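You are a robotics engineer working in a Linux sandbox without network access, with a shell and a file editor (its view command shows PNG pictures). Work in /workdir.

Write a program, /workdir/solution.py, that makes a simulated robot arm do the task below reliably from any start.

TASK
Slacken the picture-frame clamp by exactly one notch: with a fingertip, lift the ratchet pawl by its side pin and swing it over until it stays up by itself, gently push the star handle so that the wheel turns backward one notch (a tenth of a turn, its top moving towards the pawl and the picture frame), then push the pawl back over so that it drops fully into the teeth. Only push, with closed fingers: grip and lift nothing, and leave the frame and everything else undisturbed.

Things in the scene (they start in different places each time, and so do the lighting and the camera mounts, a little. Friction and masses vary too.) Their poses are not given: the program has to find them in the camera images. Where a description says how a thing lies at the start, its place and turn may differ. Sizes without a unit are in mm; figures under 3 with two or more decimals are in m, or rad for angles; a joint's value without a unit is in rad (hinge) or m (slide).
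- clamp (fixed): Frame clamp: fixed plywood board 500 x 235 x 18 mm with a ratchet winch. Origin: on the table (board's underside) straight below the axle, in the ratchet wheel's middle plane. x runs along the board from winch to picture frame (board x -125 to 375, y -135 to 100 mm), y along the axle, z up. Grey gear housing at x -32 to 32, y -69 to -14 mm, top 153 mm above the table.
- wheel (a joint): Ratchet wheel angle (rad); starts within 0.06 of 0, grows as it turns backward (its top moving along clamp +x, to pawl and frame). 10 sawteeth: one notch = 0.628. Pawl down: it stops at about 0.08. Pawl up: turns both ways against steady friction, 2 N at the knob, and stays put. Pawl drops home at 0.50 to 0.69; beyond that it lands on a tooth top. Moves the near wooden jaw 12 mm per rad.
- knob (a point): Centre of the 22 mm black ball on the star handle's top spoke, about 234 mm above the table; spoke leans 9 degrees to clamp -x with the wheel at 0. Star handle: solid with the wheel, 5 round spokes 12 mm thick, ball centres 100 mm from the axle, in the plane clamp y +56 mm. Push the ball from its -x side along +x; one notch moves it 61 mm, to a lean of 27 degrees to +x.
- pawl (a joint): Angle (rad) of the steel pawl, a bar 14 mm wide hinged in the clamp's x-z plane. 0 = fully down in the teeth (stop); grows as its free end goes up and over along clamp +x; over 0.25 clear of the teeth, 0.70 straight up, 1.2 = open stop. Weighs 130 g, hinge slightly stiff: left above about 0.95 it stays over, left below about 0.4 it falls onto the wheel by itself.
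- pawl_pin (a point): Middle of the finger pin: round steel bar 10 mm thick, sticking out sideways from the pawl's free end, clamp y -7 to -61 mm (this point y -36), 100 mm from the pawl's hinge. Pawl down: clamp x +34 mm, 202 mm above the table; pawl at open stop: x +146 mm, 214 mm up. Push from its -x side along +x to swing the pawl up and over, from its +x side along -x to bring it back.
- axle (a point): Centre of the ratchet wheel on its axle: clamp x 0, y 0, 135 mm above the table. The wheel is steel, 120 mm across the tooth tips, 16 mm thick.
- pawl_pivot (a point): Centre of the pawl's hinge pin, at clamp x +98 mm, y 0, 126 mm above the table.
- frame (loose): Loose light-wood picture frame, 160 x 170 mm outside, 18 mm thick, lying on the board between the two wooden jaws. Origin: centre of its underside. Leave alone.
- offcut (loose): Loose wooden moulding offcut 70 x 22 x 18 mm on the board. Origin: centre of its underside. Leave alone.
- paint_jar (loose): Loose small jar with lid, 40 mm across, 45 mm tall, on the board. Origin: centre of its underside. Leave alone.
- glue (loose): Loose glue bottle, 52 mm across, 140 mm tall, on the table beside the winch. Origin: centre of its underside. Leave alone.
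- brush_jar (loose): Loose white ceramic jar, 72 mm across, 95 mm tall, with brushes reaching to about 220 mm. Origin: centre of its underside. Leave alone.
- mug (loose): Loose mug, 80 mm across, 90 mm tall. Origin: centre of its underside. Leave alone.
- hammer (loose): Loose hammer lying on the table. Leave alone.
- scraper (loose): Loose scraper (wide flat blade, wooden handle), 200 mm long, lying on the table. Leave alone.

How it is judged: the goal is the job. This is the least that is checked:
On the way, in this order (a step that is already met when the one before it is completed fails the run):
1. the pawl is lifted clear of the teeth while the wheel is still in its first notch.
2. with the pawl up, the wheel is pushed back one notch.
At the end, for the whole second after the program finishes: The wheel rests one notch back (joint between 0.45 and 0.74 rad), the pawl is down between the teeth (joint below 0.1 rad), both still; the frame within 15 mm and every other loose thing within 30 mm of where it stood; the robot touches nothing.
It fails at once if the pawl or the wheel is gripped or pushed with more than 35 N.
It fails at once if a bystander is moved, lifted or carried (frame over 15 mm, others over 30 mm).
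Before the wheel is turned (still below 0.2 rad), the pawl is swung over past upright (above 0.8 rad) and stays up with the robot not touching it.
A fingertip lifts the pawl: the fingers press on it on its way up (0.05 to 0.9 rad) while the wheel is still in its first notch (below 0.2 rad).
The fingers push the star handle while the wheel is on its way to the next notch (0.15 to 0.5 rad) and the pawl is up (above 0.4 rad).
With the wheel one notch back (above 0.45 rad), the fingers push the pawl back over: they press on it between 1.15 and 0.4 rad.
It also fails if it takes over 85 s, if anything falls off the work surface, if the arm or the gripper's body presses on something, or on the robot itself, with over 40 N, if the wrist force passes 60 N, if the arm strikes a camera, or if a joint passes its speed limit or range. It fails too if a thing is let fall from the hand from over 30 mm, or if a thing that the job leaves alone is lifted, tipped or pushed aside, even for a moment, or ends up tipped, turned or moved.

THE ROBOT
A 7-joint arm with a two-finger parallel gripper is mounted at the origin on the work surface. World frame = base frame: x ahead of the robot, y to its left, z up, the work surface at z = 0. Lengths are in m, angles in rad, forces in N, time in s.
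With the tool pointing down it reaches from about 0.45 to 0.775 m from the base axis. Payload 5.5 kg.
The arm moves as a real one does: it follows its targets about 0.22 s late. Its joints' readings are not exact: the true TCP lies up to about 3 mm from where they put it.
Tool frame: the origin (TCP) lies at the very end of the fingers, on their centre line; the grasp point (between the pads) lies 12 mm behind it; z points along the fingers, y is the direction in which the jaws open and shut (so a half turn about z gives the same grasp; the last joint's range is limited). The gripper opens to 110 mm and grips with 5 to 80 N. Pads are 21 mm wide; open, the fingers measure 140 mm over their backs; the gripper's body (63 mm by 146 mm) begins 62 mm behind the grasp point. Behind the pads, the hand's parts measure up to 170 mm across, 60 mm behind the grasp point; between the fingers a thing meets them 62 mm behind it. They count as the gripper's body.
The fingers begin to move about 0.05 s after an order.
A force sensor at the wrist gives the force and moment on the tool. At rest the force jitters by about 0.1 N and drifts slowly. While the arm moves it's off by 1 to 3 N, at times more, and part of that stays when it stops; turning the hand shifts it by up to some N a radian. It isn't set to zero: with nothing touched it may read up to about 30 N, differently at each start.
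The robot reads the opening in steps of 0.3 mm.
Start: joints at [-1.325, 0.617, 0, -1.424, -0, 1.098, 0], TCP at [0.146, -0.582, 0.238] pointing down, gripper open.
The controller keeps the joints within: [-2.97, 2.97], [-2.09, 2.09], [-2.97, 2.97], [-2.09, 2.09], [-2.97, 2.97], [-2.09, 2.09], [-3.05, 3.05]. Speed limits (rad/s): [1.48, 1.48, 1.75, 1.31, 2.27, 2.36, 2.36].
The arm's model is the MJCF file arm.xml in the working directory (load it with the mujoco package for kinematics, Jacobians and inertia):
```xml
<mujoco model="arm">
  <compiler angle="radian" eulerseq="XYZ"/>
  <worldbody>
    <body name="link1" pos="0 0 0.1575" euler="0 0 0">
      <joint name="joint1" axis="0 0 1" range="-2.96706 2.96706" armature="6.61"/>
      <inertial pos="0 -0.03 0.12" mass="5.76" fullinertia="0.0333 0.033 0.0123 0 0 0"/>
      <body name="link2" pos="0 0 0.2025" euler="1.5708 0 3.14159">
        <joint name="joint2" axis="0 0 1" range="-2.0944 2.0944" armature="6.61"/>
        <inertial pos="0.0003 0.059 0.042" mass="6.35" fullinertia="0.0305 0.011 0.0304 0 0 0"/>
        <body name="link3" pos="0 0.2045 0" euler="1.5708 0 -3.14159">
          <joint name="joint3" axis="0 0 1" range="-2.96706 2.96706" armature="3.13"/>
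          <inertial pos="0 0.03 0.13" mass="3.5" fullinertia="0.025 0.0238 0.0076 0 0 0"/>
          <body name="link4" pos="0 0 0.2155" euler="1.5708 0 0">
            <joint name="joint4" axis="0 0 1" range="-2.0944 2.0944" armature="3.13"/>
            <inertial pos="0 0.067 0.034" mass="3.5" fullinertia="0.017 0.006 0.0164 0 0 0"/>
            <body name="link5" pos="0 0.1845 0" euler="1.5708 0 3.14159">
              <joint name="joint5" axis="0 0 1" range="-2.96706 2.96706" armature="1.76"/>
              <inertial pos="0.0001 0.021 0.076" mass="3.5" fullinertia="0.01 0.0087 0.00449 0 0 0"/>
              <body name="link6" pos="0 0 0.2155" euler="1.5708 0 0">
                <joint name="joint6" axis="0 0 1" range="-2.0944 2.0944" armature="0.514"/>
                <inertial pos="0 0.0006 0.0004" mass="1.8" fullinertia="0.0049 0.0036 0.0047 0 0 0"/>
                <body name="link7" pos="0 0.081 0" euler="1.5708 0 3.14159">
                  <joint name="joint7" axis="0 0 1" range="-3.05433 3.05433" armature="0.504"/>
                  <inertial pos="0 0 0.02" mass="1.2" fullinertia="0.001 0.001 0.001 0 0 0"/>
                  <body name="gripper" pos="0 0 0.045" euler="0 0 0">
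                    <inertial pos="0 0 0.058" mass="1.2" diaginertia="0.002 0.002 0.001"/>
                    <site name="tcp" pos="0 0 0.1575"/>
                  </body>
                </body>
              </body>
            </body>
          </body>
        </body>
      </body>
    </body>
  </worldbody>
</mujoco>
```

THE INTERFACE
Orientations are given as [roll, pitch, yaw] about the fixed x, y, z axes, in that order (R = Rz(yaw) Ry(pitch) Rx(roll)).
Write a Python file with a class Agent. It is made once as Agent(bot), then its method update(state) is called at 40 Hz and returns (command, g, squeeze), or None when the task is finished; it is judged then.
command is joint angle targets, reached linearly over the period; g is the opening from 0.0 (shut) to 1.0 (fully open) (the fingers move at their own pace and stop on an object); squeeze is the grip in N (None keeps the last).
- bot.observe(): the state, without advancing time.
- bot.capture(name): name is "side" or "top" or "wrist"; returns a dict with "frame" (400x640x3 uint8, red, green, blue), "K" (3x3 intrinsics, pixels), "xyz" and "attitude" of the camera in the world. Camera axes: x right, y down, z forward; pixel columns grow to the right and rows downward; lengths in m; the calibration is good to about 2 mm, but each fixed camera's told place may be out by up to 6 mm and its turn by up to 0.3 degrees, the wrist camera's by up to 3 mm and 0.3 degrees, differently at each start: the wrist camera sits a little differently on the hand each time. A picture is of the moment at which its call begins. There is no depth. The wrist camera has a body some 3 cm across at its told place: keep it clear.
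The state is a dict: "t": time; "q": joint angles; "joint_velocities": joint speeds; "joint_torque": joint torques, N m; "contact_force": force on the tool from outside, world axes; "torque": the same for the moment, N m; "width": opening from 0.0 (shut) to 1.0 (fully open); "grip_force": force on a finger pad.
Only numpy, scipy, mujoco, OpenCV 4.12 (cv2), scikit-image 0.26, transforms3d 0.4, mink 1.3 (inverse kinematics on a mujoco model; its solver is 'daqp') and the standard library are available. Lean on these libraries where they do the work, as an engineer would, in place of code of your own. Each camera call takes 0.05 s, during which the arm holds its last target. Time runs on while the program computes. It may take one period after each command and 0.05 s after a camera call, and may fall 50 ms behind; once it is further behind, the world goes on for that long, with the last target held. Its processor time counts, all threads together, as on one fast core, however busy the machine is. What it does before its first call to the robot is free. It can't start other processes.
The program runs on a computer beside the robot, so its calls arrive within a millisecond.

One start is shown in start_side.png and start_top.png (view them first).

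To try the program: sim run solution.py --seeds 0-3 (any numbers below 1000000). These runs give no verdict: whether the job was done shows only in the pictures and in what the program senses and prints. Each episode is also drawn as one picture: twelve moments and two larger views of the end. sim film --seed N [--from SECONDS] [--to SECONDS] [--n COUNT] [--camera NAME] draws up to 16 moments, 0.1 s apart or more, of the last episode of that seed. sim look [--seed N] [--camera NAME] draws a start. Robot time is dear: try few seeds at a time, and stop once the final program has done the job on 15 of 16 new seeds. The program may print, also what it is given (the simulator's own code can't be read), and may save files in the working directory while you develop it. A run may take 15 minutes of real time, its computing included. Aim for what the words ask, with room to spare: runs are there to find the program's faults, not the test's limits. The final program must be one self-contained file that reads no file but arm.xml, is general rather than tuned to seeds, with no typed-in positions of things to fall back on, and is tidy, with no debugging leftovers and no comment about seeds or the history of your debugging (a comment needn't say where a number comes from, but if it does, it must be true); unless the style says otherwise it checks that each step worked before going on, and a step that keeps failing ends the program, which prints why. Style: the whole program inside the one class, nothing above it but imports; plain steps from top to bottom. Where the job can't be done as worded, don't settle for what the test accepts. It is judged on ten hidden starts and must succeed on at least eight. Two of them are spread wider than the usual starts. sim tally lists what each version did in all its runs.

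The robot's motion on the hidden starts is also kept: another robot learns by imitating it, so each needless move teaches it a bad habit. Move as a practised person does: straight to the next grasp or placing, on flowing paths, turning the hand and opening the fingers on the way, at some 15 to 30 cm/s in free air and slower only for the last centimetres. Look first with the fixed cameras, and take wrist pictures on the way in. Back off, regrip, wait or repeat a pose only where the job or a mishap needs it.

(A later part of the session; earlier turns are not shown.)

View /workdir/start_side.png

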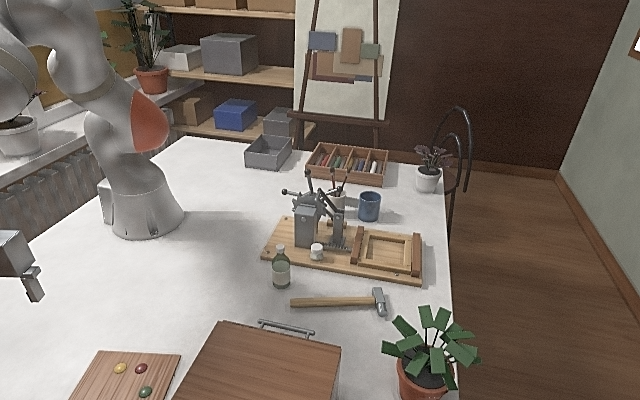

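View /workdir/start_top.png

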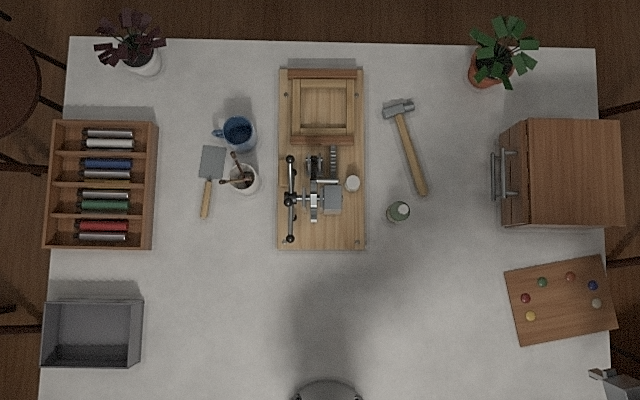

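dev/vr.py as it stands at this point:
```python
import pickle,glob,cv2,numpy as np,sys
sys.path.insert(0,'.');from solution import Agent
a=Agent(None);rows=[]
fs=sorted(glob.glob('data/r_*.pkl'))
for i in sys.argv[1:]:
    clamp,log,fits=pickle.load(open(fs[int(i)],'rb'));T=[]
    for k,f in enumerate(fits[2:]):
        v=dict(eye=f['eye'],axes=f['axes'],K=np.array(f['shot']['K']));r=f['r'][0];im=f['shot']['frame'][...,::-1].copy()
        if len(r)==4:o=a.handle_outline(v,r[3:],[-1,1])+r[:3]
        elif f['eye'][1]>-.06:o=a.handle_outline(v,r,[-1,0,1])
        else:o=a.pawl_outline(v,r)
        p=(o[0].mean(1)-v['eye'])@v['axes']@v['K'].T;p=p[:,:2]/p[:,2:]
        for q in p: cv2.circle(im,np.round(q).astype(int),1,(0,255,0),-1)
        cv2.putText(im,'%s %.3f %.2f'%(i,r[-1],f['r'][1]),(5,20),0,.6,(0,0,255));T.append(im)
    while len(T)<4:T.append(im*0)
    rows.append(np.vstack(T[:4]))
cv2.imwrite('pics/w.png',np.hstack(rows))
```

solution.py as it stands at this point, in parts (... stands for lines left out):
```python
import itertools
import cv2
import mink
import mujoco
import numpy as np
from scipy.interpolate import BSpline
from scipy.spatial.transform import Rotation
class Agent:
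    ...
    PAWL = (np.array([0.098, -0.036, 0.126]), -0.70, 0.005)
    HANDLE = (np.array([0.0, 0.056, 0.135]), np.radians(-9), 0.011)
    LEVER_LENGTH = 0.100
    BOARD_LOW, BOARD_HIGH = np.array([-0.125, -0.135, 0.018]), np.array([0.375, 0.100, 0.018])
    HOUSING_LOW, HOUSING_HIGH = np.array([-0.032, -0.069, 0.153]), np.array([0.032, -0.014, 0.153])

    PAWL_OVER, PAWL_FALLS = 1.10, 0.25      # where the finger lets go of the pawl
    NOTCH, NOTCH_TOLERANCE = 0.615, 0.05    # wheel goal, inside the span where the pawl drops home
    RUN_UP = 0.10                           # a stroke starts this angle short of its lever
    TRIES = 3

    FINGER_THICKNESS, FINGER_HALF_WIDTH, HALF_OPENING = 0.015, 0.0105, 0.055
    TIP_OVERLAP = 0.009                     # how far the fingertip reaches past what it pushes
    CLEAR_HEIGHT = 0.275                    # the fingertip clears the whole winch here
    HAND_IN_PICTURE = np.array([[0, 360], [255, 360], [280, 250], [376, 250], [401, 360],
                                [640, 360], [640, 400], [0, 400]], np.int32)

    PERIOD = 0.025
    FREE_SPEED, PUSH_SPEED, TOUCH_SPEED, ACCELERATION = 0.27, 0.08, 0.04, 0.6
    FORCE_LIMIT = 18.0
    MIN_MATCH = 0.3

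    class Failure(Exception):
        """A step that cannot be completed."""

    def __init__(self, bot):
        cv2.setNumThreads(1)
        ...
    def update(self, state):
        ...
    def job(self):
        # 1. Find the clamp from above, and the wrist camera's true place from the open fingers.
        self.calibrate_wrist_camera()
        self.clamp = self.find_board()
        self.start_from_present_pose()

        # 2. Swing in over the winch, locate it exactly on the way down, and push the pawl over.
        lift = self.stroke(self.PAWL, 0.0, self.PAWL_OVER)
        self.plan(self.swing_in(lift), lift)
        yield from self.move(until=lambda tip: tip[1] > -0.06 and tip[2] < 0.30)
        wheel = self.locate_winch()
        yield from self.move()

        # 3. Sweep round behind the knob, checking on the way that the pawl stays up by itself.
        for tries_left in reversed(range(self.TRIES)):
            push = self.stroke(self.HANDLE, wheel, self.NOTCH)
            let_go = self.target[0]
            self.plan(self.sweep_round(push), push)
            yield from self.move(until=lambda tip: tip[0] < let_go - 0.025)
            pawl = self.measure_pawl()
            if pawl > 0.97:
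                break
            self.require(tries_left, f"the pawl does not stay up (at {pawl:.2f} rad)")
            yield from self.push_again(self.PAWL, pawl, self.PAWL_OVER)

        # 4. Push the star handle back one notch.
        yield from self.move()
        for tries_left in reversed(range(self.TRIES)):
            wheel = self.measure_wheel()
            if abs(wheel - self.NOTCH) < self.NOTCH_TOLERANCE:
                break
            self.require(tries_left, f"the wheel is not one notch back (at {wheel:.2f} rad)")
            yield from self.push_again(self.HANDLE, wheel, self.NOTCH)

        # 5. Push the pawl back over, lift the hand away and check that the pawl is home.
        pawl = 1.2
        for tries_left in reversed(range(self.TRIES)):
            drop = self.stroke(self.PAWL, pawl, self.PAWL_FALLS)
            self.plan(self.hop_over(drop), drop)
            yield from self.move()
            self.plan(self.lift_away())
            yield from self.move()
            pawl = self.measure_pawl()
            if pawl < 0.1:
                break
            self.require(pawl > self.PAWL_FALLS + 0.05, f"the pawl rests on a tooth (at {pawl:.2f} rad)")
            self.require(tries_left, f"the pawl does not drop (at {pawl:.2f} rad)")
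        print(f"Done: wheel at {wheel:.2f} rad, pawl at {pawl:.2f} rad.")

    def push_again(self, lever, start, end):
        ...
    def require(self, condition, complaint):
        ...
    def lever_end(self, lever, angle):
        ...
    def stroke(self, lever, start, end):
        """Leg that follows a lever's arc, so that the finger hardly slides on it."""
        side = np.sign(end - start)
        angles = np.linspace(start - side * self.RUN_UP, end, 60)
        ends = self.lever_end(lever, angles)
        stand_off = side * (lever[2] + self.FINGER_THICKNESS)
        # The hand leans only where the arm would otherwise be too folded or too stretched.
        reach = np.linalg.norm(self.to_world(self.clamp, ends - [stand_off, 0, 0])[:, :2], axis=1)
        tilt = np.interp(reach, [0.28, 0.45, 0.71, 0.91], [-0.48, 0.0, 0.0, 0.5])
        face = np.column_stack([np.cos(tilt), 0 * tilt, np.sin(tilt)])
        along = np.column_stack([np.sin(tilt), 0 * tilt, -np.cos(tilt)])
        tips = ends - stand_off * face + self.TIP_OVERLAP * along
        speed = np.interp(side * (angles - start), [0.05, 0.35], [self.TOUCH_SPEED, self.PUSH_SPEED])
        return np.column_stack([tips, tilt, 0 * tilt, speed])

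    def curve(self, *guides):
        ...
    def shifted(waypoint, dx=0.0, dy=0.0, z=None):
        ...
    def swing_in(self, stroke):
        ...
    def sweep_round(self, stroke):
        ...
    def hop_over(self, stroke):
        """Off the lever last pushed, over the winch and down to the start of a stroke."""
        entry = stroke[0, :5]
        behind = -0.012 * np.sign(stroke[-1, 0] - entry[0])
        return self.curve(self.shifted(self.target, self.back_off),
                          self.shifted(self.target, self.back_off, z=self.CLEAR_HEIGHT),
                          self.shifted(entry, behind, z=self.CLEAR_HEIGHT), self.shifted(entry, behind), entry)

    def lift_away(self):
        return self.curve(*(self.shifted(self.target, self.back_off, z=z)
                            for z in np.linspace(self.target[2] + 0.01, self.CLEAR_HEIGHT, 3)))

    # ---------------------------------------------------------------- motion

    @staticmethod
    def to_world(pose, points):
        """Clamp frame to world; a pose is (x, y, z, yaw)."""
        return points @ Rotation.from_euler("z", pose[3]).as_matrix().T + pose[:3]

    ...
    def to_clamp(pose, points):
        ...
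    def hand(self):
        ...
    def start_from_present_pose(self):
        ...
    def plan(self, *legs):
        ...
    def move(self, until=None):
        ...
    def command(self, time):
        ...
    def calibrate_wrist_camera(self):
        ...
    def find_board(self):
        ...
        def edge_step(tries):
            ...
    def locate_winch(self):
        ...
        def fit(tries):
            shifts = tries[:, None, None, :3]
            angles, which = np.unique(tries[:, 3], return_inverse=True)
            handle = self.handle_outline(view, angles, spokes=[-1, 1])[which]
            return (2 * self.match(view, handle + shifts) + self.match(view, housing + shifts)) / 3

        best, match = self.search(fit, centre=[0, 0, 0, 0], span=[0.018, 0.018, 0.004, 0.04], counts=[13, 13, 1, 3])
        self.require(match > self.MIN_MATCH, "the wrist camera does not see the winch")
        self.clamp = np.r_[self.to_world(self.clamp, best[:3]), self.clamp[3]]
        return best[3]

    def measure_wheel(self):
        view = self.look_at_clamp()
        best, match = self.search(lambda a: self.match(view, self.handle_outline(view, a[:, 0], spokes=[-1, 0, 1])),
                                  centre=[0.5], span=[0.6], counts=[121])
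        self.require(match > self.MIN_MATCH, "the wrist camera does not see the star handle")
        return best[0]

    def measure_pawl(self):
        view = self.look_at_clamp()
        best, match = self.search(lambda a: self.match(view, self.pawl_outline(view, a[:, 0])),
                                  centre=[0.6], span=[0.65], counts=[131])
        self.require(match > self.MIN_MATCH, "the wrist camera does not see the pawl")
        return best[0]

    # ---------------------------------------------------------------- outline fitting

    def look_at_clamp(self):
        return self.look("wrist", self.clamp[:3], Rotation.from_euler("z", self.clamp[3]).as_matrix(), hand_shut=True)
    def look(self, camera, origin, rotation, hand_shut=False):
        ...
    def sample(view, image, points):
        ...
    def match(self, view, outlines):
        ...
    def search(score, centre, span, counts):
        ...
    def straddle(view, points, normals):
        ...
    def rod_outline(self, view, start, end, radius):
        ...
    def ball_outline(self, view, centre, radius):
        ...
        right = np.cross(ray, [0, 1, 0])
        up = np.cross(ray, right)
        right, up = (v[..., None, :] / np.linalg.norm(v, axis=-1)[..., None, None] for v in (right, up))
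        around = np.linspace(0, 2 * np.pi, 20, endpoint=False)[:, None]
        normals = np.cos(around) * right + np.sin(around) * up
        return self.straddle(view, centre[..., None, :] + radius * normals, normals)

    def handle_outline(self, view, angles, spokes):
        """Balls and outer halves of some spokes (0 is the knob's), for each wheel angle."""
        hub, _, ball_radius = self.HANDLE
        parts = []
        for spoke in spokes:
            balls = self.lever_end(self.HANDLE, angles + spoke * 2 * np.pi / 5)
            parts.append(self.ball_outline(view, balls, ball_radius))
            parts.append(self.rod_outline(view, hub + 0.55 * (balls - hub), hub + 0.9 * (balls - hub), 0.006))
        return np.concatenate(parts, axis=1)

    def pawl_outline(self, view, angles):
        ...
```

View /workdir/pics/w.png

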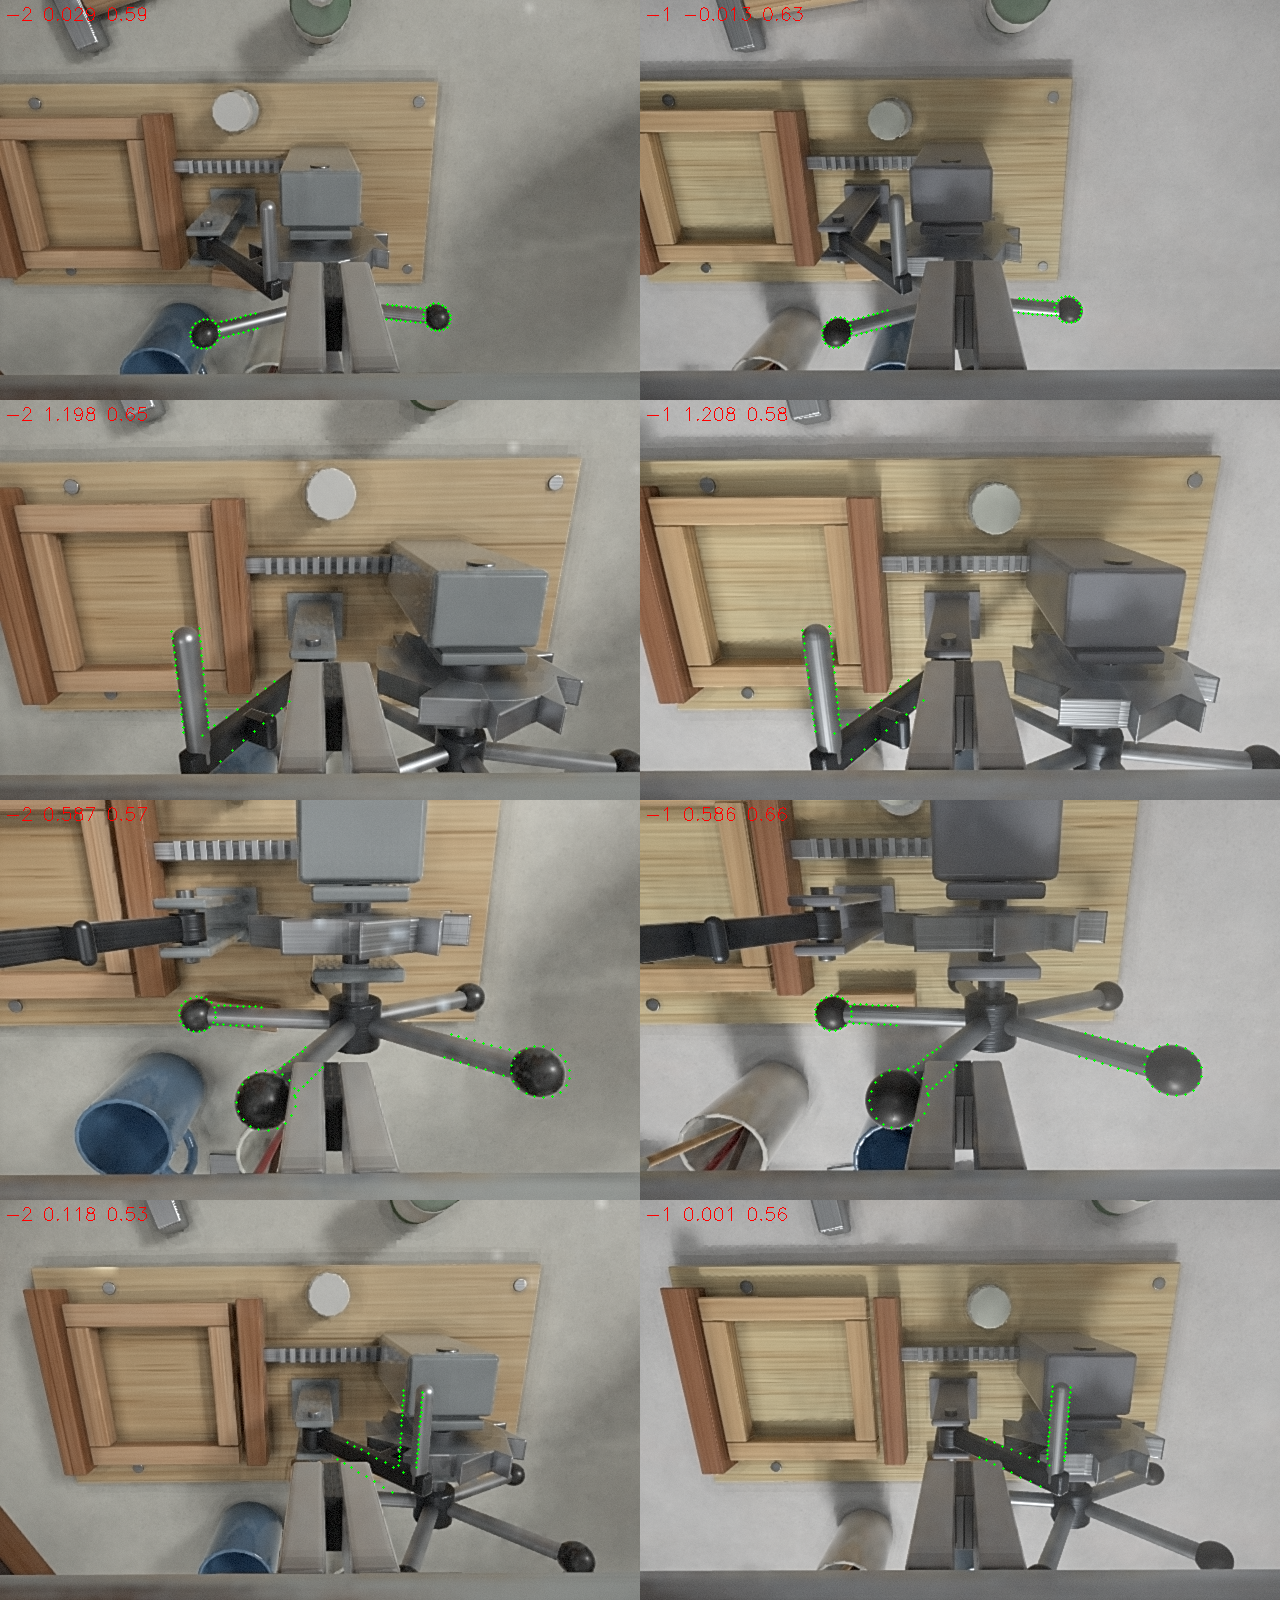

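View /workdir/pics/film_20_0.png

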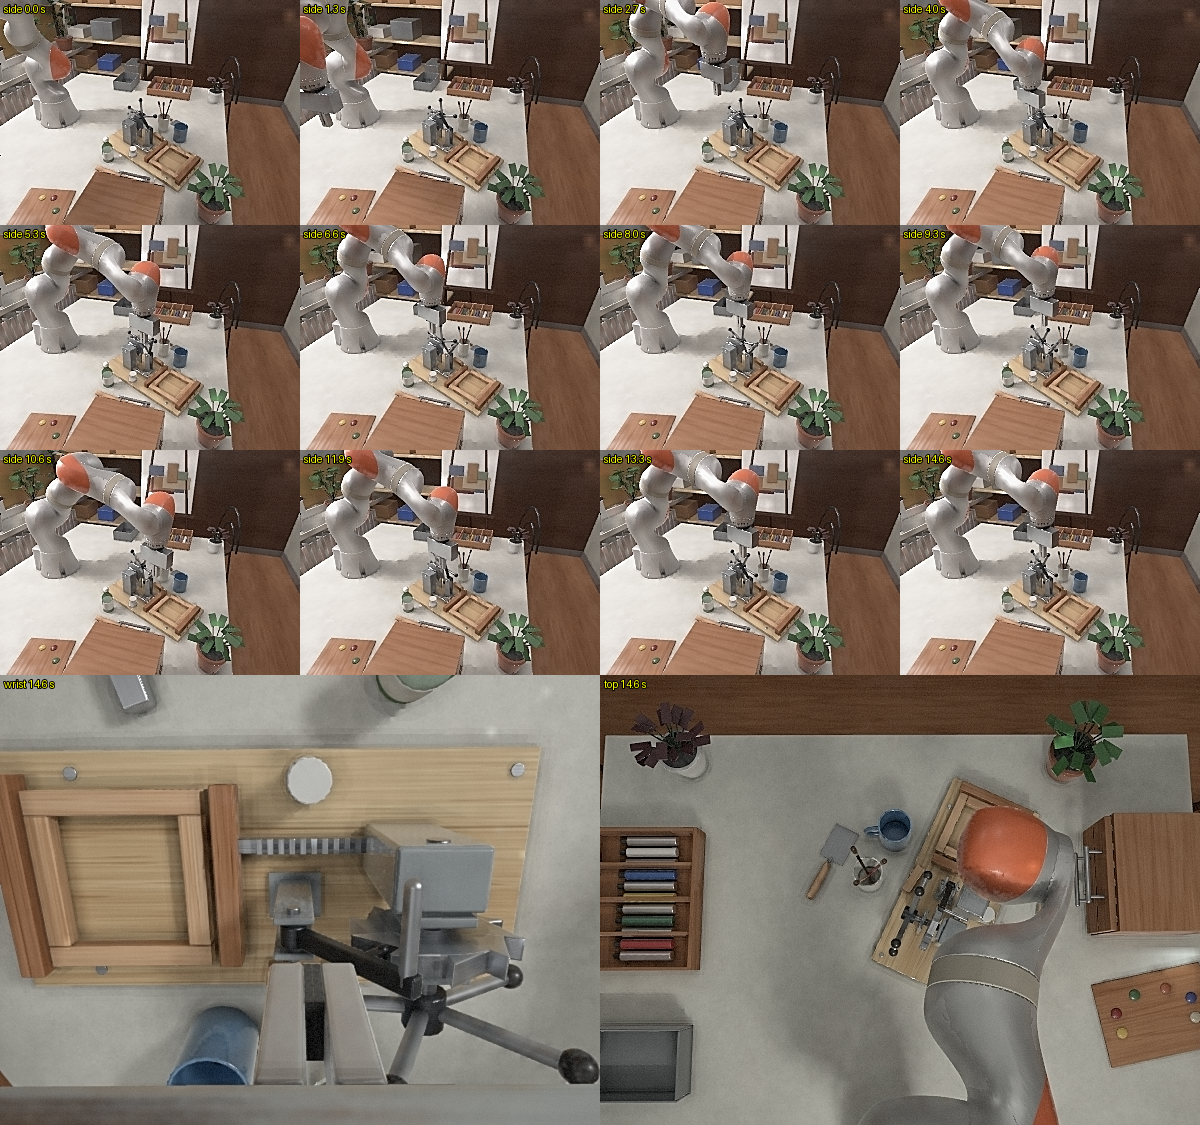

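```bash
cd /workdir; cat > dev/chk.py <<'E'
import pickle,glob,cv2,numpy as np,sys,mujoco
sys.path.insert(0,'.');from solution import Agent
a=Agent(None)
def view(f):
    class B:
        def capture(s,n):return f['shot']
    a.bot=B();a.clamp=f['clamp'];a.camera_shift=f['shift'];return a.look_at_clamp()
fs=sorted(glob.glob('data/r_*.pkl'))
if __name__=='__main__':
  T=[]
  for fn in fs:
    clamp,log,fits=pickle.load(open(fn,'rb'))
    for f,sp in((fits[4],[-2,-1,0,1]),(fits[5],[-2,-1])):
        v=view(f);r=a.search(lambda t:a.match(v,a.handle_outline(v,t[:,3],sp)+t[:,None,None,:3]),[0,0,0,.6],[.003,.003,.003,.05],[5,5,5,9]);print(np.round(r[0],4),round(r[1],2))
    row=[]
    for f,th in((fits[2],0),(fits[3],1.2),(fits[5],0)):
        f=dict(f,clamp=clamp);v=view(f);im=cv2.resize(f['shot']['frame'][...,::-1],None,fx=3,fy=3,interpolation=cv2.INTER_CUBIC)
        im=(255*(im/255.)**.6).astype(np.uint8)
        P=lambda p:(lambda u:u[:,:2]/u[:,2:]*3+1)((np.array(p)-v['eye'])@v['axes']@v['K'].T)
        u=np.array([np.sin(th-.7),0,np.cos(th-.7)]);n=np.array([u[2],0,-u[0]]);h=np.array([.098,0,.126])
        for y in(-.007,.007):
            cv2.polylines(im,[np.round(P([h+u*l+n*k+[0,y,0] for l,k in((0,.006),(.106,.006),(.106,-.006),(0,-.006))])).astype(np.int32)],False,(0,255,0) if y<0 else (0,0,255))
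        row.append(cv2.getRectSubPix(im,(560,480),tuple(map(float,P([h+u*.06])[0]))))
    T.append(np.hstack(row))
  cv2.imwrite('pics/w.png',np.vstack(T))
E
python dev/chk.py
```

View /workdir/pics/w.png

```text
[ 3.000e-04  1.000e-03 -1.800e-03  5.859e-01] 0.61
[ 0.0042 -0.0041  0.0043  0.6021] 0.62
[ 3.000e-04 -4.000e-04  1.300e-03  5.869e-01] 0.65
[-5.000e-04 -1.300e-03  1.500e-03  6.058e-01] 0.64
```

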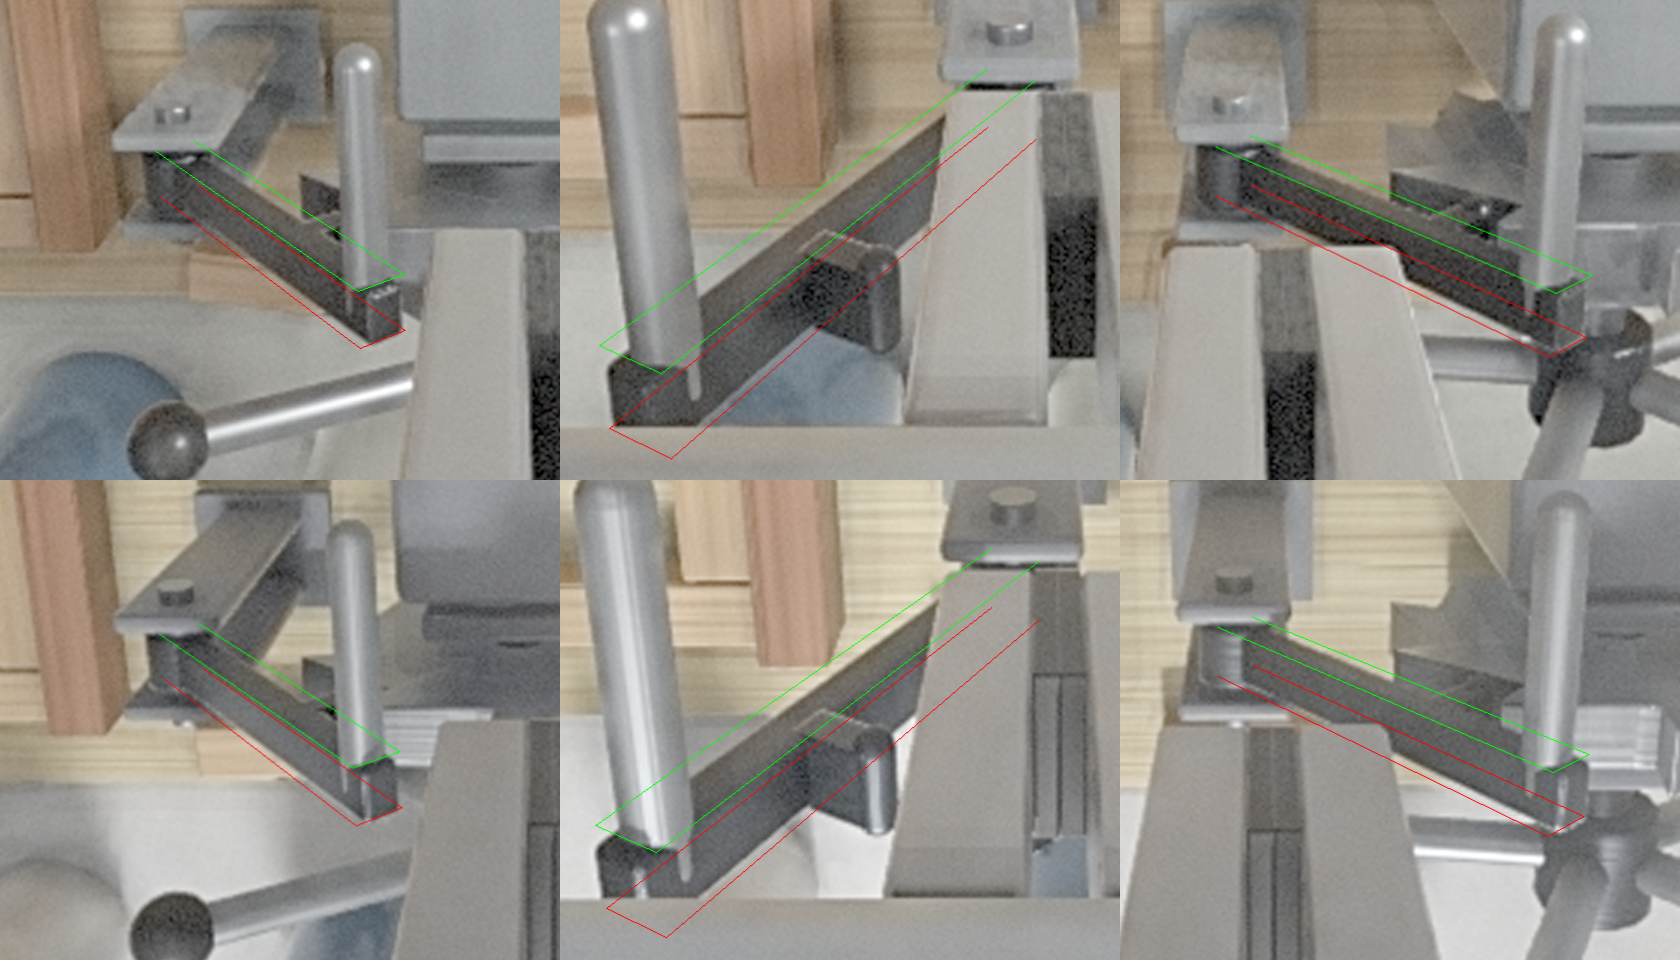

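```bash
cd /workdir; python - <<'E'
s=open('solution.py').read()
old=s[s.index("    def lift_away"):s.index("    # ---------------------------------------------------------------- motion")]
s=s.replace(old,'''    def withdraw(self):
        """Up and back over the axle, from where the camera sees the lowered pin against the wood."""
        end = self.shifted(self.target, -self.target[0], z=self.CLEAR_HEIGHT)
        return self.curve(self.shifted(self.target, 0.005, z=self.target[2] + 0.03),
                          self.shifted(self.target, -0.02, z=self.CLEAR_HEIGHT - 0.01), end)

''')
s=s.replace("self.lift_away()","self.withdraw()").replace("lift the hand away and","withdraw and")
s=s.replace("NOTCH, NOTCH_TOLERANCE = 0.615, 0.05 ","NOTCH, NOTCH_TOLERANCE = 0.61, 0.06  ")
s=s.replace("    TIP_OVERLAP =","    CONTACT_OFFSET = 0.0135                 # from the centre line to where a finger's back pushes\n    TIP_OVERLAP =")
s=s.replace("lever[2] + self.FINGER_THICKNESS","lever[2] + self.CONTACT_OFFSET")
s=s.replace("RUN_UP = 0.10 ","RUN_UP = 0.11 ")
s=s.replace("MIN_MATCH = 0.3","MIN_MATCH = 0.35")
open('solution.py','w').write(s)
E
python dev/kin.py | grep -v Done | head -3; cat solution.py dev/wrap.txt > dev/logged.py; sim run dev/logged.py --seeds 0,11,13,14 | grep -v drawn; python dev/vr.py -4 -3 -2 -1
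cat > dev/prof.py <<'E'
import sys,pickle,glob,numpy as np,mujoco,cv2
sys.path.insert(0,'.');from solution import Agent
m=mujoco.MjModel.from_xml_path('arm.xml');d=mujoco.MjData(m)
def fk(q): d.qpos[:]=q;mujoco.mj_kinematics(m,d);return d.site_xpos[0].copy()
R=[]
for i in sys.argv[1:]:
    clamp,log,fits=pickle.load(open(sorted(glob.glob('data/r_*.pkl'))[int(i)],'rb'))
    t=np.array([l[0]['t'] for l in log]);P=np.array([fk(l[0]['q']) for l in log]);v=np.linalg.norm(np.diff(P,axis=0),axis=1)/np.diff(t)
    F=np.array([np.linalg.norm(l[0]['contact_force']-l[2]) for l in log])
    print('gaps',[(round(t[k],2),round(t[k+1]-t[k],3)) for k in np.where(np.diff(t)>.03)[0]],'Fmax',F.max().round(1))
    im=np.full((250,1600,3),255,np.uint8)
    for y in(.1,.2,.3):cv2.line(im,(0,int(245-y*700)),(1600,int(245-y*700)),(200,200,200))
    cv2.polylines(im,[np.c_[t[1:]*100,245-v*700].astype(np.int32)],False,(255,0,0));cv2.polylines(im,[np.c_[t*100,245-F*14].astype(np.int32)],False,(0,0,255));R.append(im)
cv2.imwrite('pics/p.png',np.vstack(R))
E
python dev/prof.py -4 -3 -2 -1
```

View /workdir/pics/w.png

View /workdir/pics/p.png

```text
[0.54, 0, 0, 0.0] T13.6 spd 0.7 4 q4 [-1.82 -0.95] q6 1.29 q7 1.68 err 0.0 wh 0.616 {'body': 48, 'bar': 14, 'wheel': 18, 'balls': 60, 'knob1': 71, 'knob2': 13, 'pin3': 13, 'knob3': 7, 'pin3b': 15}
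[('winch', 3.049999999999993, array([-0.006, -0.059,  0.296])), ('pawl', 6.225000000000021, array([ 0.092, -0.035,  0.215])), ('wheel', 8.700000000000056, array([0.018, 0.056, 0.216])), ('pawl', 13.575000000000125, array([ 0.001, -0.036,  0.275]))]
[0.39, 0, 0, 0] T13.4 spd 0.45 1 q4 [-2.03 -1.42] q6 1.28 q7 1.69 err 0.0 wh 0.616 {'body': 44, 'bar': 14, 'wheel': 18, 'balls': 60, 'knob1': 72, 'knob2': 11, 'pin3': 12, 'knob3': 8, 'pin3b': 14}
seed 0: ran (14.96 s, 0.33 s of it while the program computed)
  peaks (forces smoothed over 0.04 s; joint_speed as a share of its limit): {'wrist_N': 3.85, 'joint_speed': 0.64}
  printed:
    0.00 [-0.0021  0.001   0.0013] 0.78 | 0.00 [ 0.5494 -0.0746 -0.     -0.4339] 0.10 | 3.10 [-0.0022 -0.007   0.0001  0.0303] 0.60 | 6.25 [1.2008] 0.64 | 8.68 [0.604] 0.57 | 13.53 [0.0095] 0.56 | Done: wheel at 0.60 rad, pawl at 0.01 rad.
seed 11: ran (14.95 s, 0.28 s of it while the program computed)
  peaks (forces smoothed over 0.04 s; joint_speed as a share of its limit): {'wrist_N': 4.9, 'joint_speed': 0.6}
  printed:
    0.00 [-0.0029  0.001  -0.0006] 0.79 | 0.00 [ 0.4392 -0.0451  0.      0.0277] 0.10 | 2.98 [ 0.0056  0.0008 -0.0033 -0.0289] 0.64 | 6.20 [1.1945] 0.43 | 8.75 [0.6013] 0.71 | 13.60 [0.0178] 0.60 | Done: wheel at 0.60 rad, pawl at 0.02 rad.
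seed 13: ran (15.77 s, 0.35 s of it while the program computed)
  peaks (forces smoothed over 0.04 s; joint_speed as a share of its limit): {'wrist_N': 4.15, 'joint_speed': 0.56}
  printed:
    0.00 [-0.0005  0.0015  0.0015] 0.75 | 0.00 [ 0.6085  0.1206  0.     -0.4612] 0.10 | 3.90 [-0.0028 -0.0089  0.0002 -0.0334] 0.60 | 7.05 [1.2013] 0.64 | 9.57 [0.6403] 0.49 | 14.43 [0.0126] 0.56 | Done: wheel at 0.64 rad, pawl at 0.01 rad.
seed 14: ran (15.29 s, 0.37 s of it while the program computed)
  peaks (forces smoothed over 0.04 s; joint_speed as a share of its limit): {'wrist_N': 5.05, 'joint_speed': 0.68}
  printed:
    0.00 [-0.0017  0.0008  0.0007] 0.76 | 0.00 [ 0.4867 -0.0188 -0.      0.4233] 0.10 | 3.37 [-0.0017 -0.0046 -0.0014 -0.0369] 0.60 | 6.54 [1.2047] 0.66 | 9.09 [0.6085] 0.64 | 13.94 [0.005] 0.56 | Done: wheel at 0.61 rad, pawl at 0.00 rad.
4 run
gaps [(np.float64(0.0), np.float64(0.375)), (np.float64(3.1), np.float64(0.075)), (np.float64(6.25), np.float64(0.075)), (np.float64(8.68), np.float64(0.075))] Fmax 5.3
gaps [(np.float64(0.0), np.float64(0.492)), (np.float64(3.37), np.float64(0.075)), (np.float64(6.54), np.float64(0.075)), (np.float64(9.09), np.float64(0.075))] Fmax 5.7
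gaps [(np.float64(0.0), np.float64(0.475)), (np.float64(3.9), np.float64(0.075)), (np.float64(7.05), np.float64(0.075)), (np.float64(9.57), np.float64(0.075))] Fmax 5.2
gaps [(np.float64(0.0), np.float64(0.35)), (np.float64(2.98), np.float64(0.125)), (np.float64(6.2), np.float64(0.075)), (np.float64(8.75), np.float64(0.075))] Fmax 6.1
```

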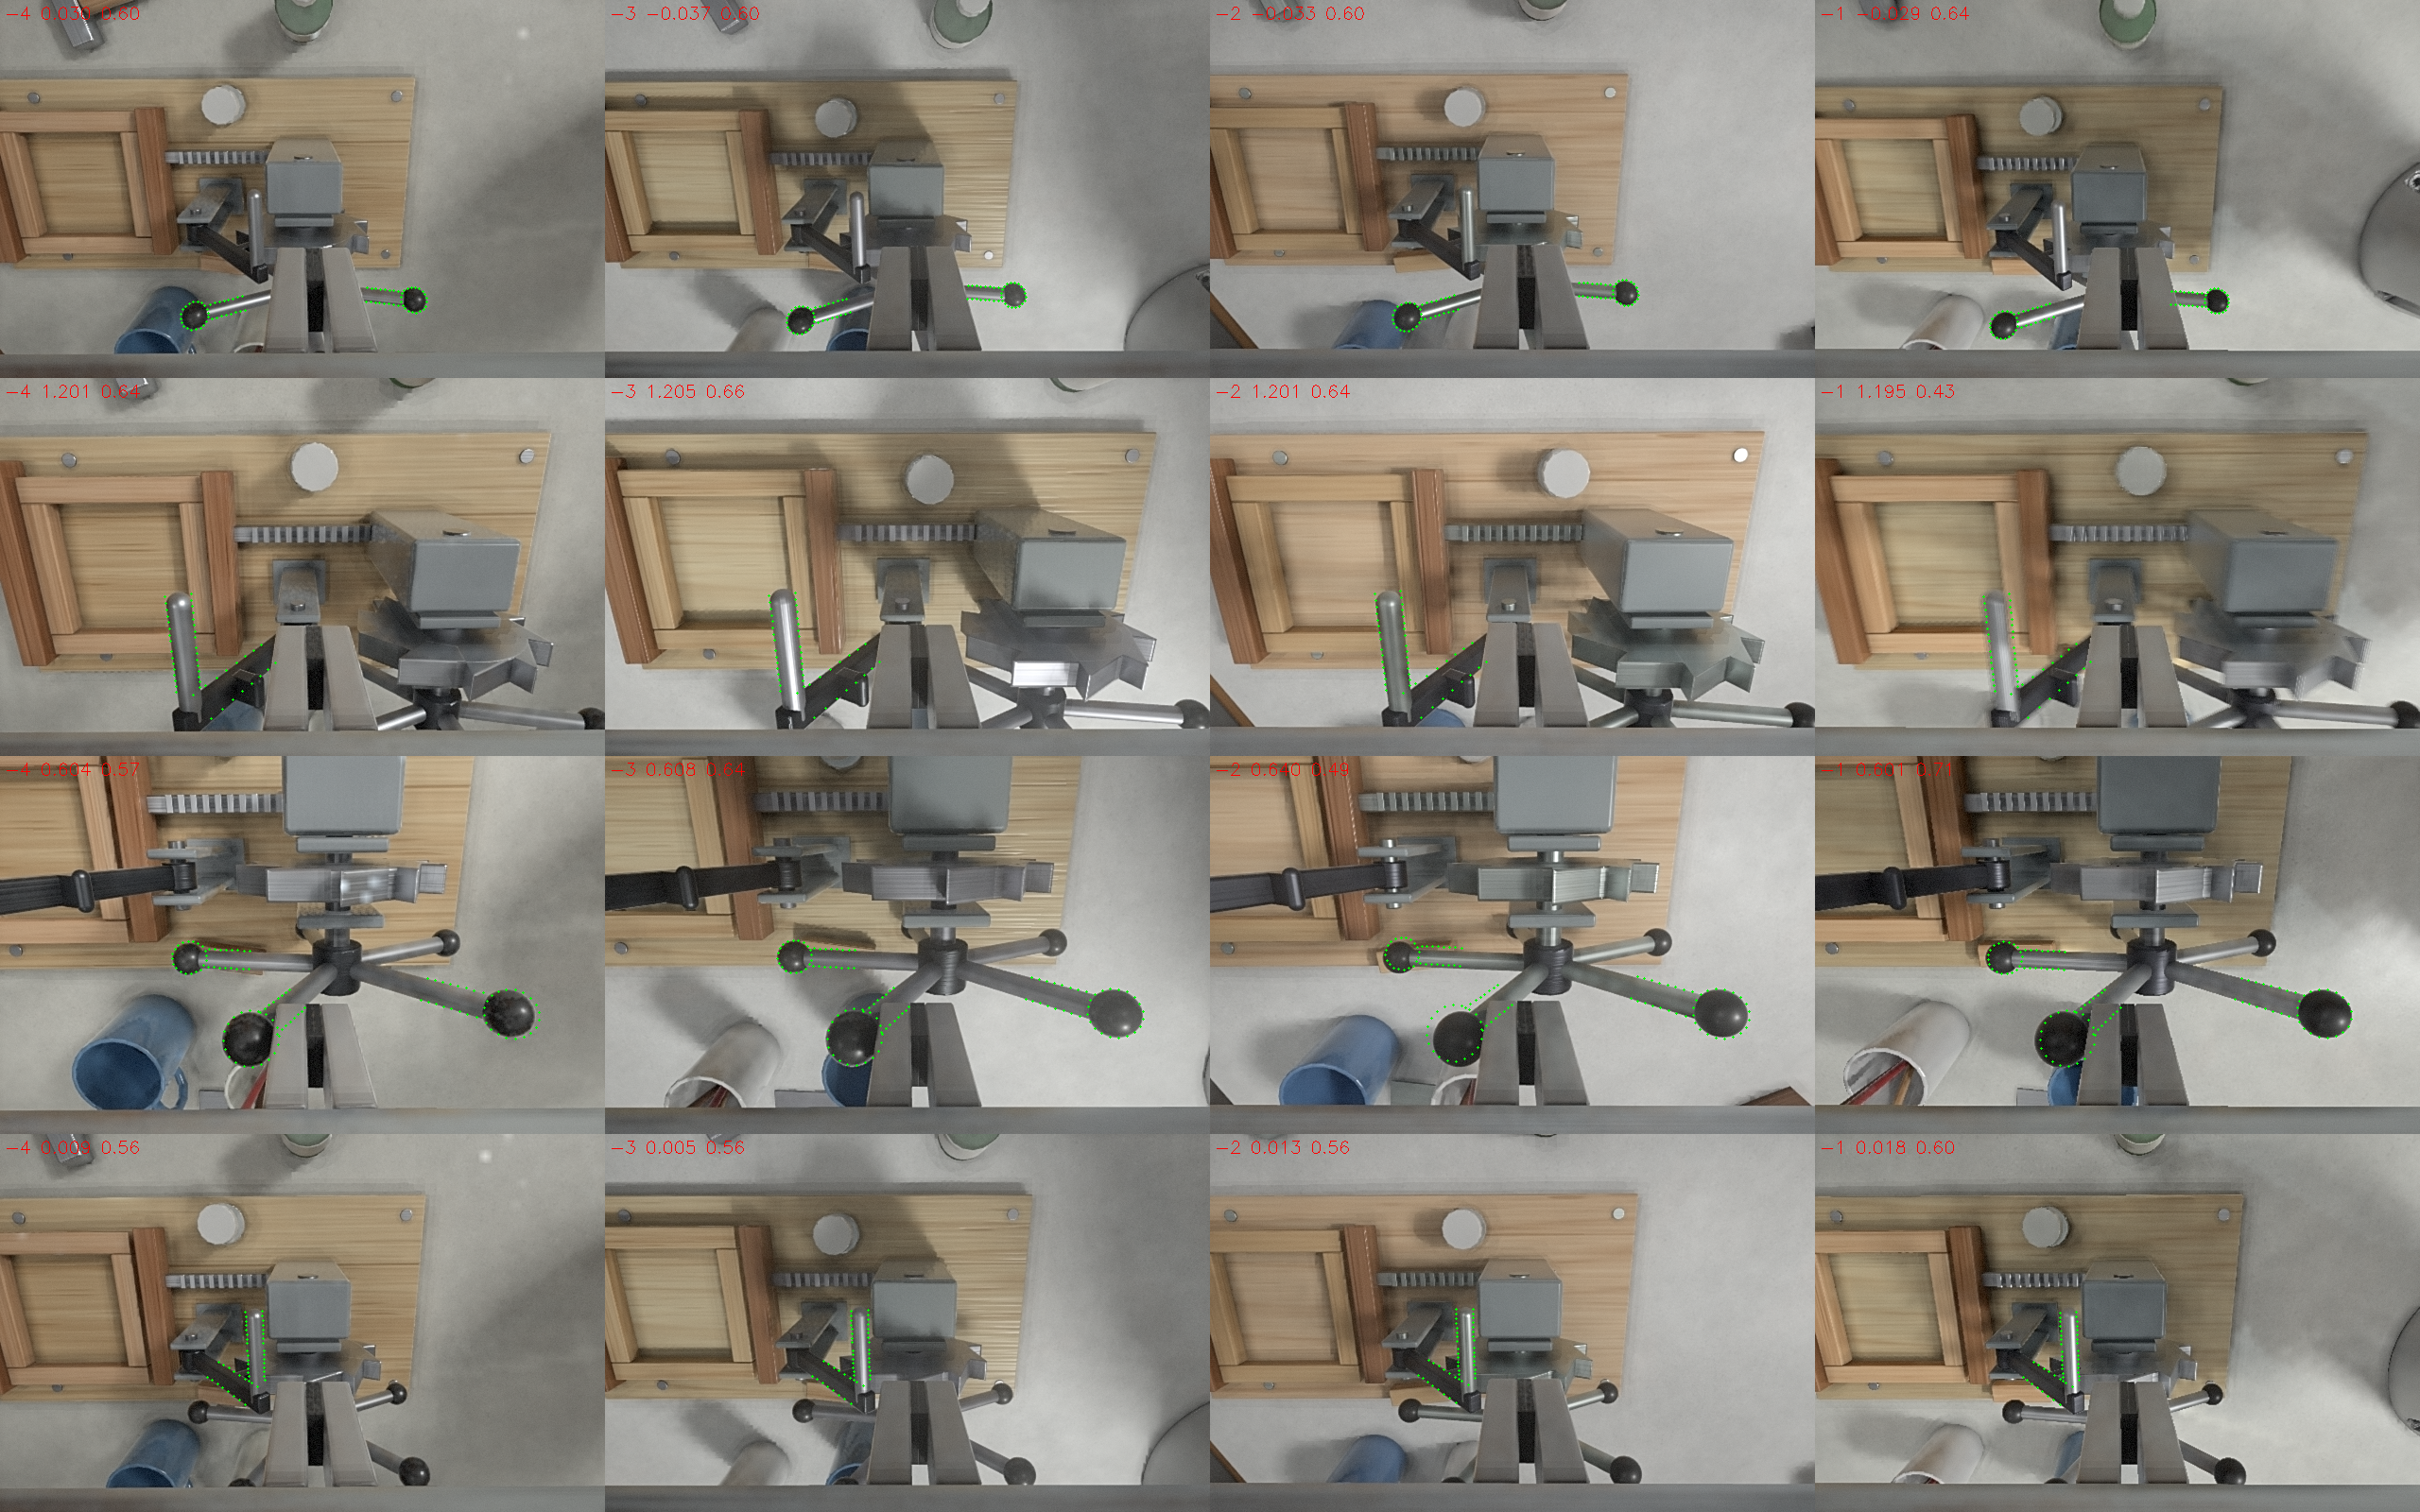

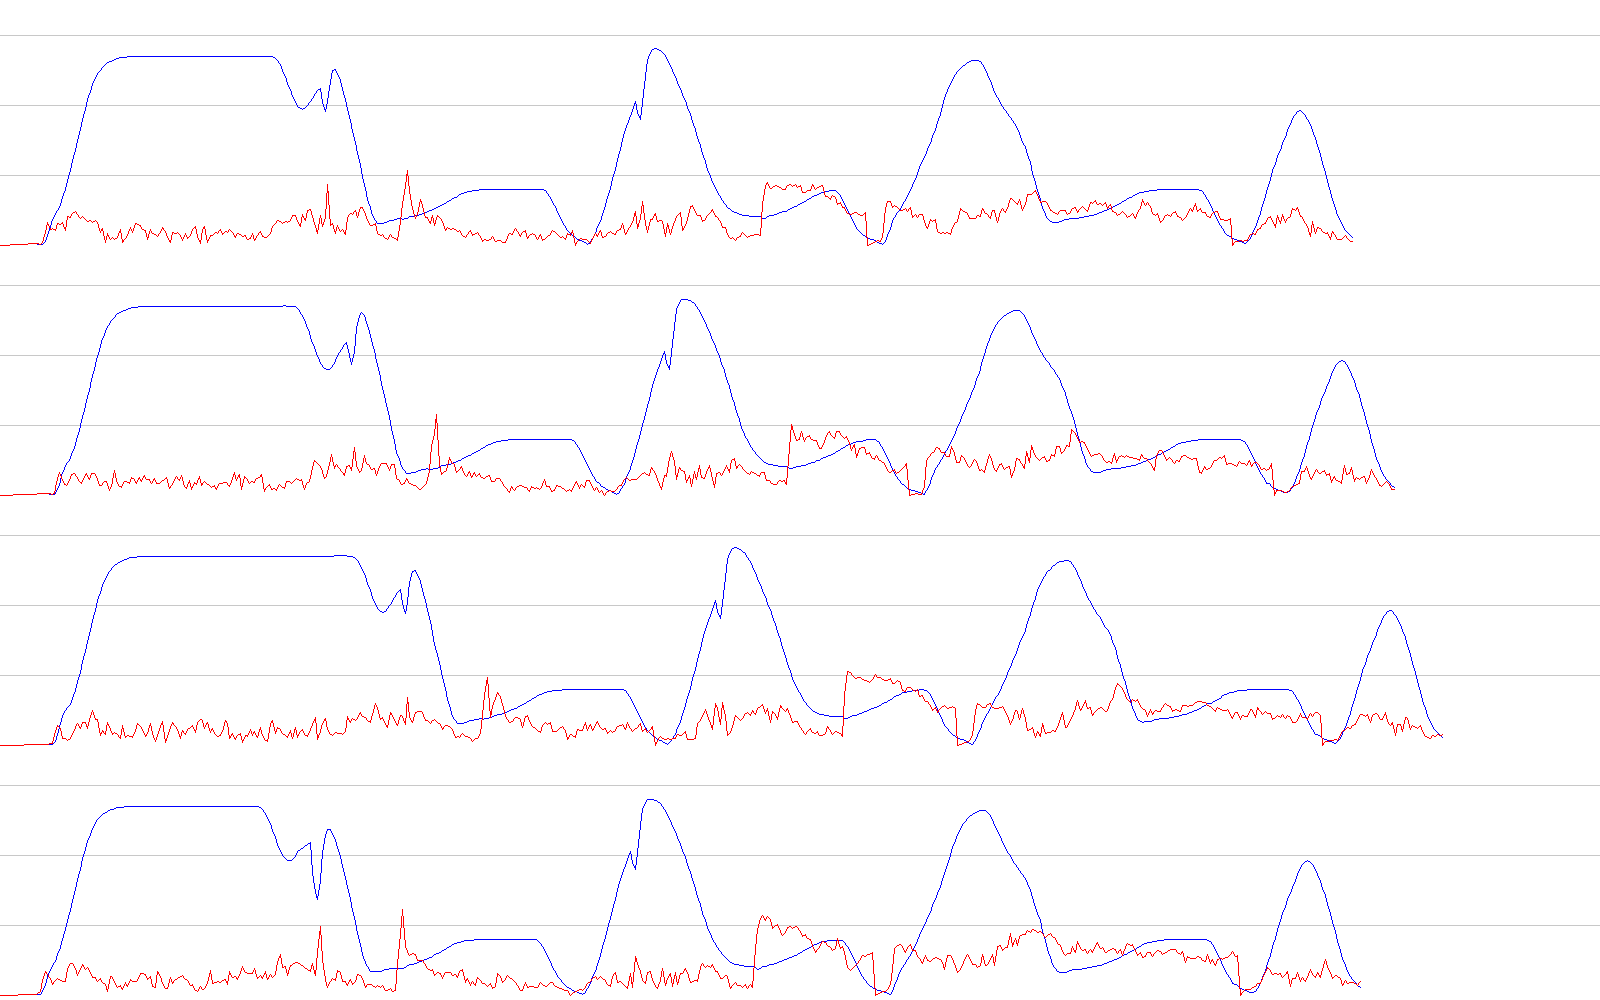

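```bash
cd /workdir; python - <<'E'
s=open('solution.py').read()
old=s[s.index("    def measure_wheel"):s.index("    def measure_pawl")]
s=s.replace(old,'''    def measure_wheel(self):
        """The wheel angle: first roughly, then allowing for the arm's small errors of place."""
        view = self.look_at_clamp()

        def fit(tries):
            return self.match(view, self.handle_outline(view, tries, spokes=[-2, -1, 0, 1]))

        rough, _ = self.search(fit, centre=[0, 0, 0, 0.5], span=[0, 0, 0, 0.6], counts=[1, 1, 1, 61])
        best, match = self.search(fit, centre=rough, span=[0.002, 0.003, 0.003, 0.045], counts=[3, 5, 3, 7])
        self.require(match > self.MIN_MATCH, "the wrist camera does not see the star handle")
        return best[3]

''')
s=s.replace('''            shifts = tries[:, None, None, :3]
            angles, which = np.unique(tries[:, 3], return_inverse=True)
            handle = self.handle_outline(view, angles, spokes=[-1, 1])[which]
            return (2 * self.match(view, handle + shifts) + self.match(view, housing + shifts)) / 3
''','''            handle = self.handle_outline(view, tries, spokes=[-1, 1])
            return (2 * self.match(view, handle) + self.match(view, housing + tries[:, None, None, :3])) / 3
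''')
s=s.replace('''    def handle_outline(self, view, angles, spokes):
        """Balls and outer halves of some spokes (0 is the knob's), for each wheel angle."""
        hub, _, ball_radius = self.HANDLE
''','''    def handle_outline(self, view, tries, spokes):
        """Balls and outer halves of some spokes (0 is the knob's), for each (dx, dy, dz, wheel angle)."""
        hub, _, ball_radius = self.HANDLE
        angles, which = np.unique(tries[:, 3], return_inverse=True)
''')
s=s.replace("return np.concatenate(parts, axis=1)","return np.concatenate(parts, axis=1)[which] + tries[:, None, None, :3]")
s=s.replace("let_go - 0.025","let_go - 0.012").replace("if pawl > 0.97:","if pawl > 1.0:")
s=s.replace("MIN_MATCH = 0.35","MIN_MATCH = 0.3 ".rstrip())
open('solution.py','w').write(s)
s=open('dev/vr.py').read()
s=s.replace("if len(r)==4:o=a.handle_outline(v,r[3:],[-1,1])+r[:3]\n        elif f['eye'][1]>-.06:o=a.handle_outline(v,r,[-1,0,1])","if len(r)==4:o=a.handle_outline(v,r[None],[-1,1] if k==0 else [-2,-1,0,1])")
open('dev/vr.py','w').write(s)
E
cat > dev/chk2.py <<'E'
import sys;sys.path.insert(0,'dev');from chk import *
import time
for fn in fs[int(sys.argv[1]):]:
    clamp,log,fits=pickle.load(open(fn,'rb'))
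    view(fits[4]);t=time.process_time();w=a.measure_wheel();t=time.process_time()-t
    v=view(fits[-1]);r=a.search(lambda t:a.match(v,a.handle_outline(v,t,[-2,-1,1])),[0,0,0,.6],[.002,.003,.003,.1],[3,5,3,21])
    print('%.3f (%.3fs) | end picture'%(w,t),np.round(r[0],4),round(r[1],2))
E
OMP_NUM_THREADS=1 python dev/chk2.py 0
cat > dev/fault.txt <<'E'

_Logged = Agent
class Agent(_Logged):
    # the first stroke of each kind is spoilt
    n=0; w=0; d=0
    def stroke(s, lever, start, end):
        if lever is s.PAWL and end>1:
            s.n+=1
            if s.n==1: end=0.6
        elif lever is s.HANDLE:
            s.w+=1
            if s.w==2: end=0.45
            if s.w==3: end=0.76
        else:
            s.d+=1
            if s.d==1: end=0.8
        return super().stroke(lever,start,end)
E
cat solution.py dev/wrap.txt dev/fault.txt > dev/faulty.py; sim run dev/faulty.py --seeds 3,5
```

```text
0.586 (0.066s) | end picture [ 1.800e-03 -2.000e-03  3.000e-04  5.981e-01] 0.58
0.586 (0.055s) | end picture [-0.0028  0.0011 -0.0022  0.5997] 0.62
0.592 (0.051s) | end picture [ 0.      0.0015 -0.0024  0.6024] 0.67
0.603 (0.053s) | end picture [-1.000e-04  2.000e-04  2.000e-04  6.119e-01] 0.64
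0.598 (0.047s) | end picture [-3.000e-04  1.200e-03 -1.500e-03  6.114e-01] 0.71
0.599 (0.053s) | end picture [-3.000e-04 -3.000e-04  1.600e-03  6.112e-01] 0.72
seed 3: ran (25.4 s, 0.28 s of it while the program computed)
  peaks (forces smoothed over 0.04 s; joint_speed as a share of its limit): {'wrist_N': 14.0, 'joint_speed': 0.69}
  printed:
    0.00 [-0.0002  0.0001  0.0016] 0.78 | 0.00 [5.267e-01 5.000e-04 0.000e+00 1.123e-01] 0.11 | 3.30 [-0.0004  0.0036 -0.0009  0.0207] 0.59 | 5.75 [0.6091] 0.58 | 8.80 [1.2086] 0.62 | 11.15 [0.     0.     0.     0.4376] 0.58 | 11.15 [ 5.00e-04  3.00e-04 -7.00e-04  4.35e-01] 0.60 | 13.55 [0.     0.     0.     0.7639] 0.58 | 13.55 [ 6.000e-04  2.000e-04 -8.000e-04  7.614e-01] 0.62 | 15.97 [0.    0.    0.    0.602] 0.53 | 15.97 [ 0.0014 -0.0012  0.0015  0.5944] 0.59 | 20.15 [0.7769] 0.64 | 24.05 [0.0074] 0.55 | Done: wheel at 0.59 rad, pawl at 0.01 rad.
seed 5: ran (25.45 s, 0.15 s of it while the program computed)
  peaks (forces smoothed over 0.04 s; joint_speed as a share of its limit): {'wrist_N': 14.73, 'joint_speed': 0.58}
  printed:
    0.00 [ 0.0016  0.0007 -0.0011] 0.76 | 0.00 [0.4704 0.0077 0.     0.0475] 0.11 | 3.12 [-0.0019 -0.0001 -0.0024 -0.0179] 0.65 | 5.55 [0.61] 0.68 | 8.60 [1.21] 0.61 | 11.03 [0.     0.     0.     0.4466] 0.70 | 11.03 [ 2.000e-04 -2.000e-04  1.200e-03  4.434e-01] 0.71 | 13.35 [0.     0.     0.     0.7817] 0.68 | 13.35 [ 2.000e-04 -2.000e-04  1.500e-03  7.811e-01] 0.71 | 16.05 [0.     0.     0.     0.5991] 0.66 | 16.05 [ 6.000e-04 -7.000e-04  2.500e-03  6.016e-01] 0.67 | 20.20 [0.7813] 0.70 | 24.10 [0.0054] 0.60 | Done: wheel at 0.60 rad, pawl at 0.01 rad.
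seed 3 drawn, picture: /workdir/pics/film_26_3.png
seed 5 drawn, picture: /workdir/pics/film_26_5.png
2 run
```

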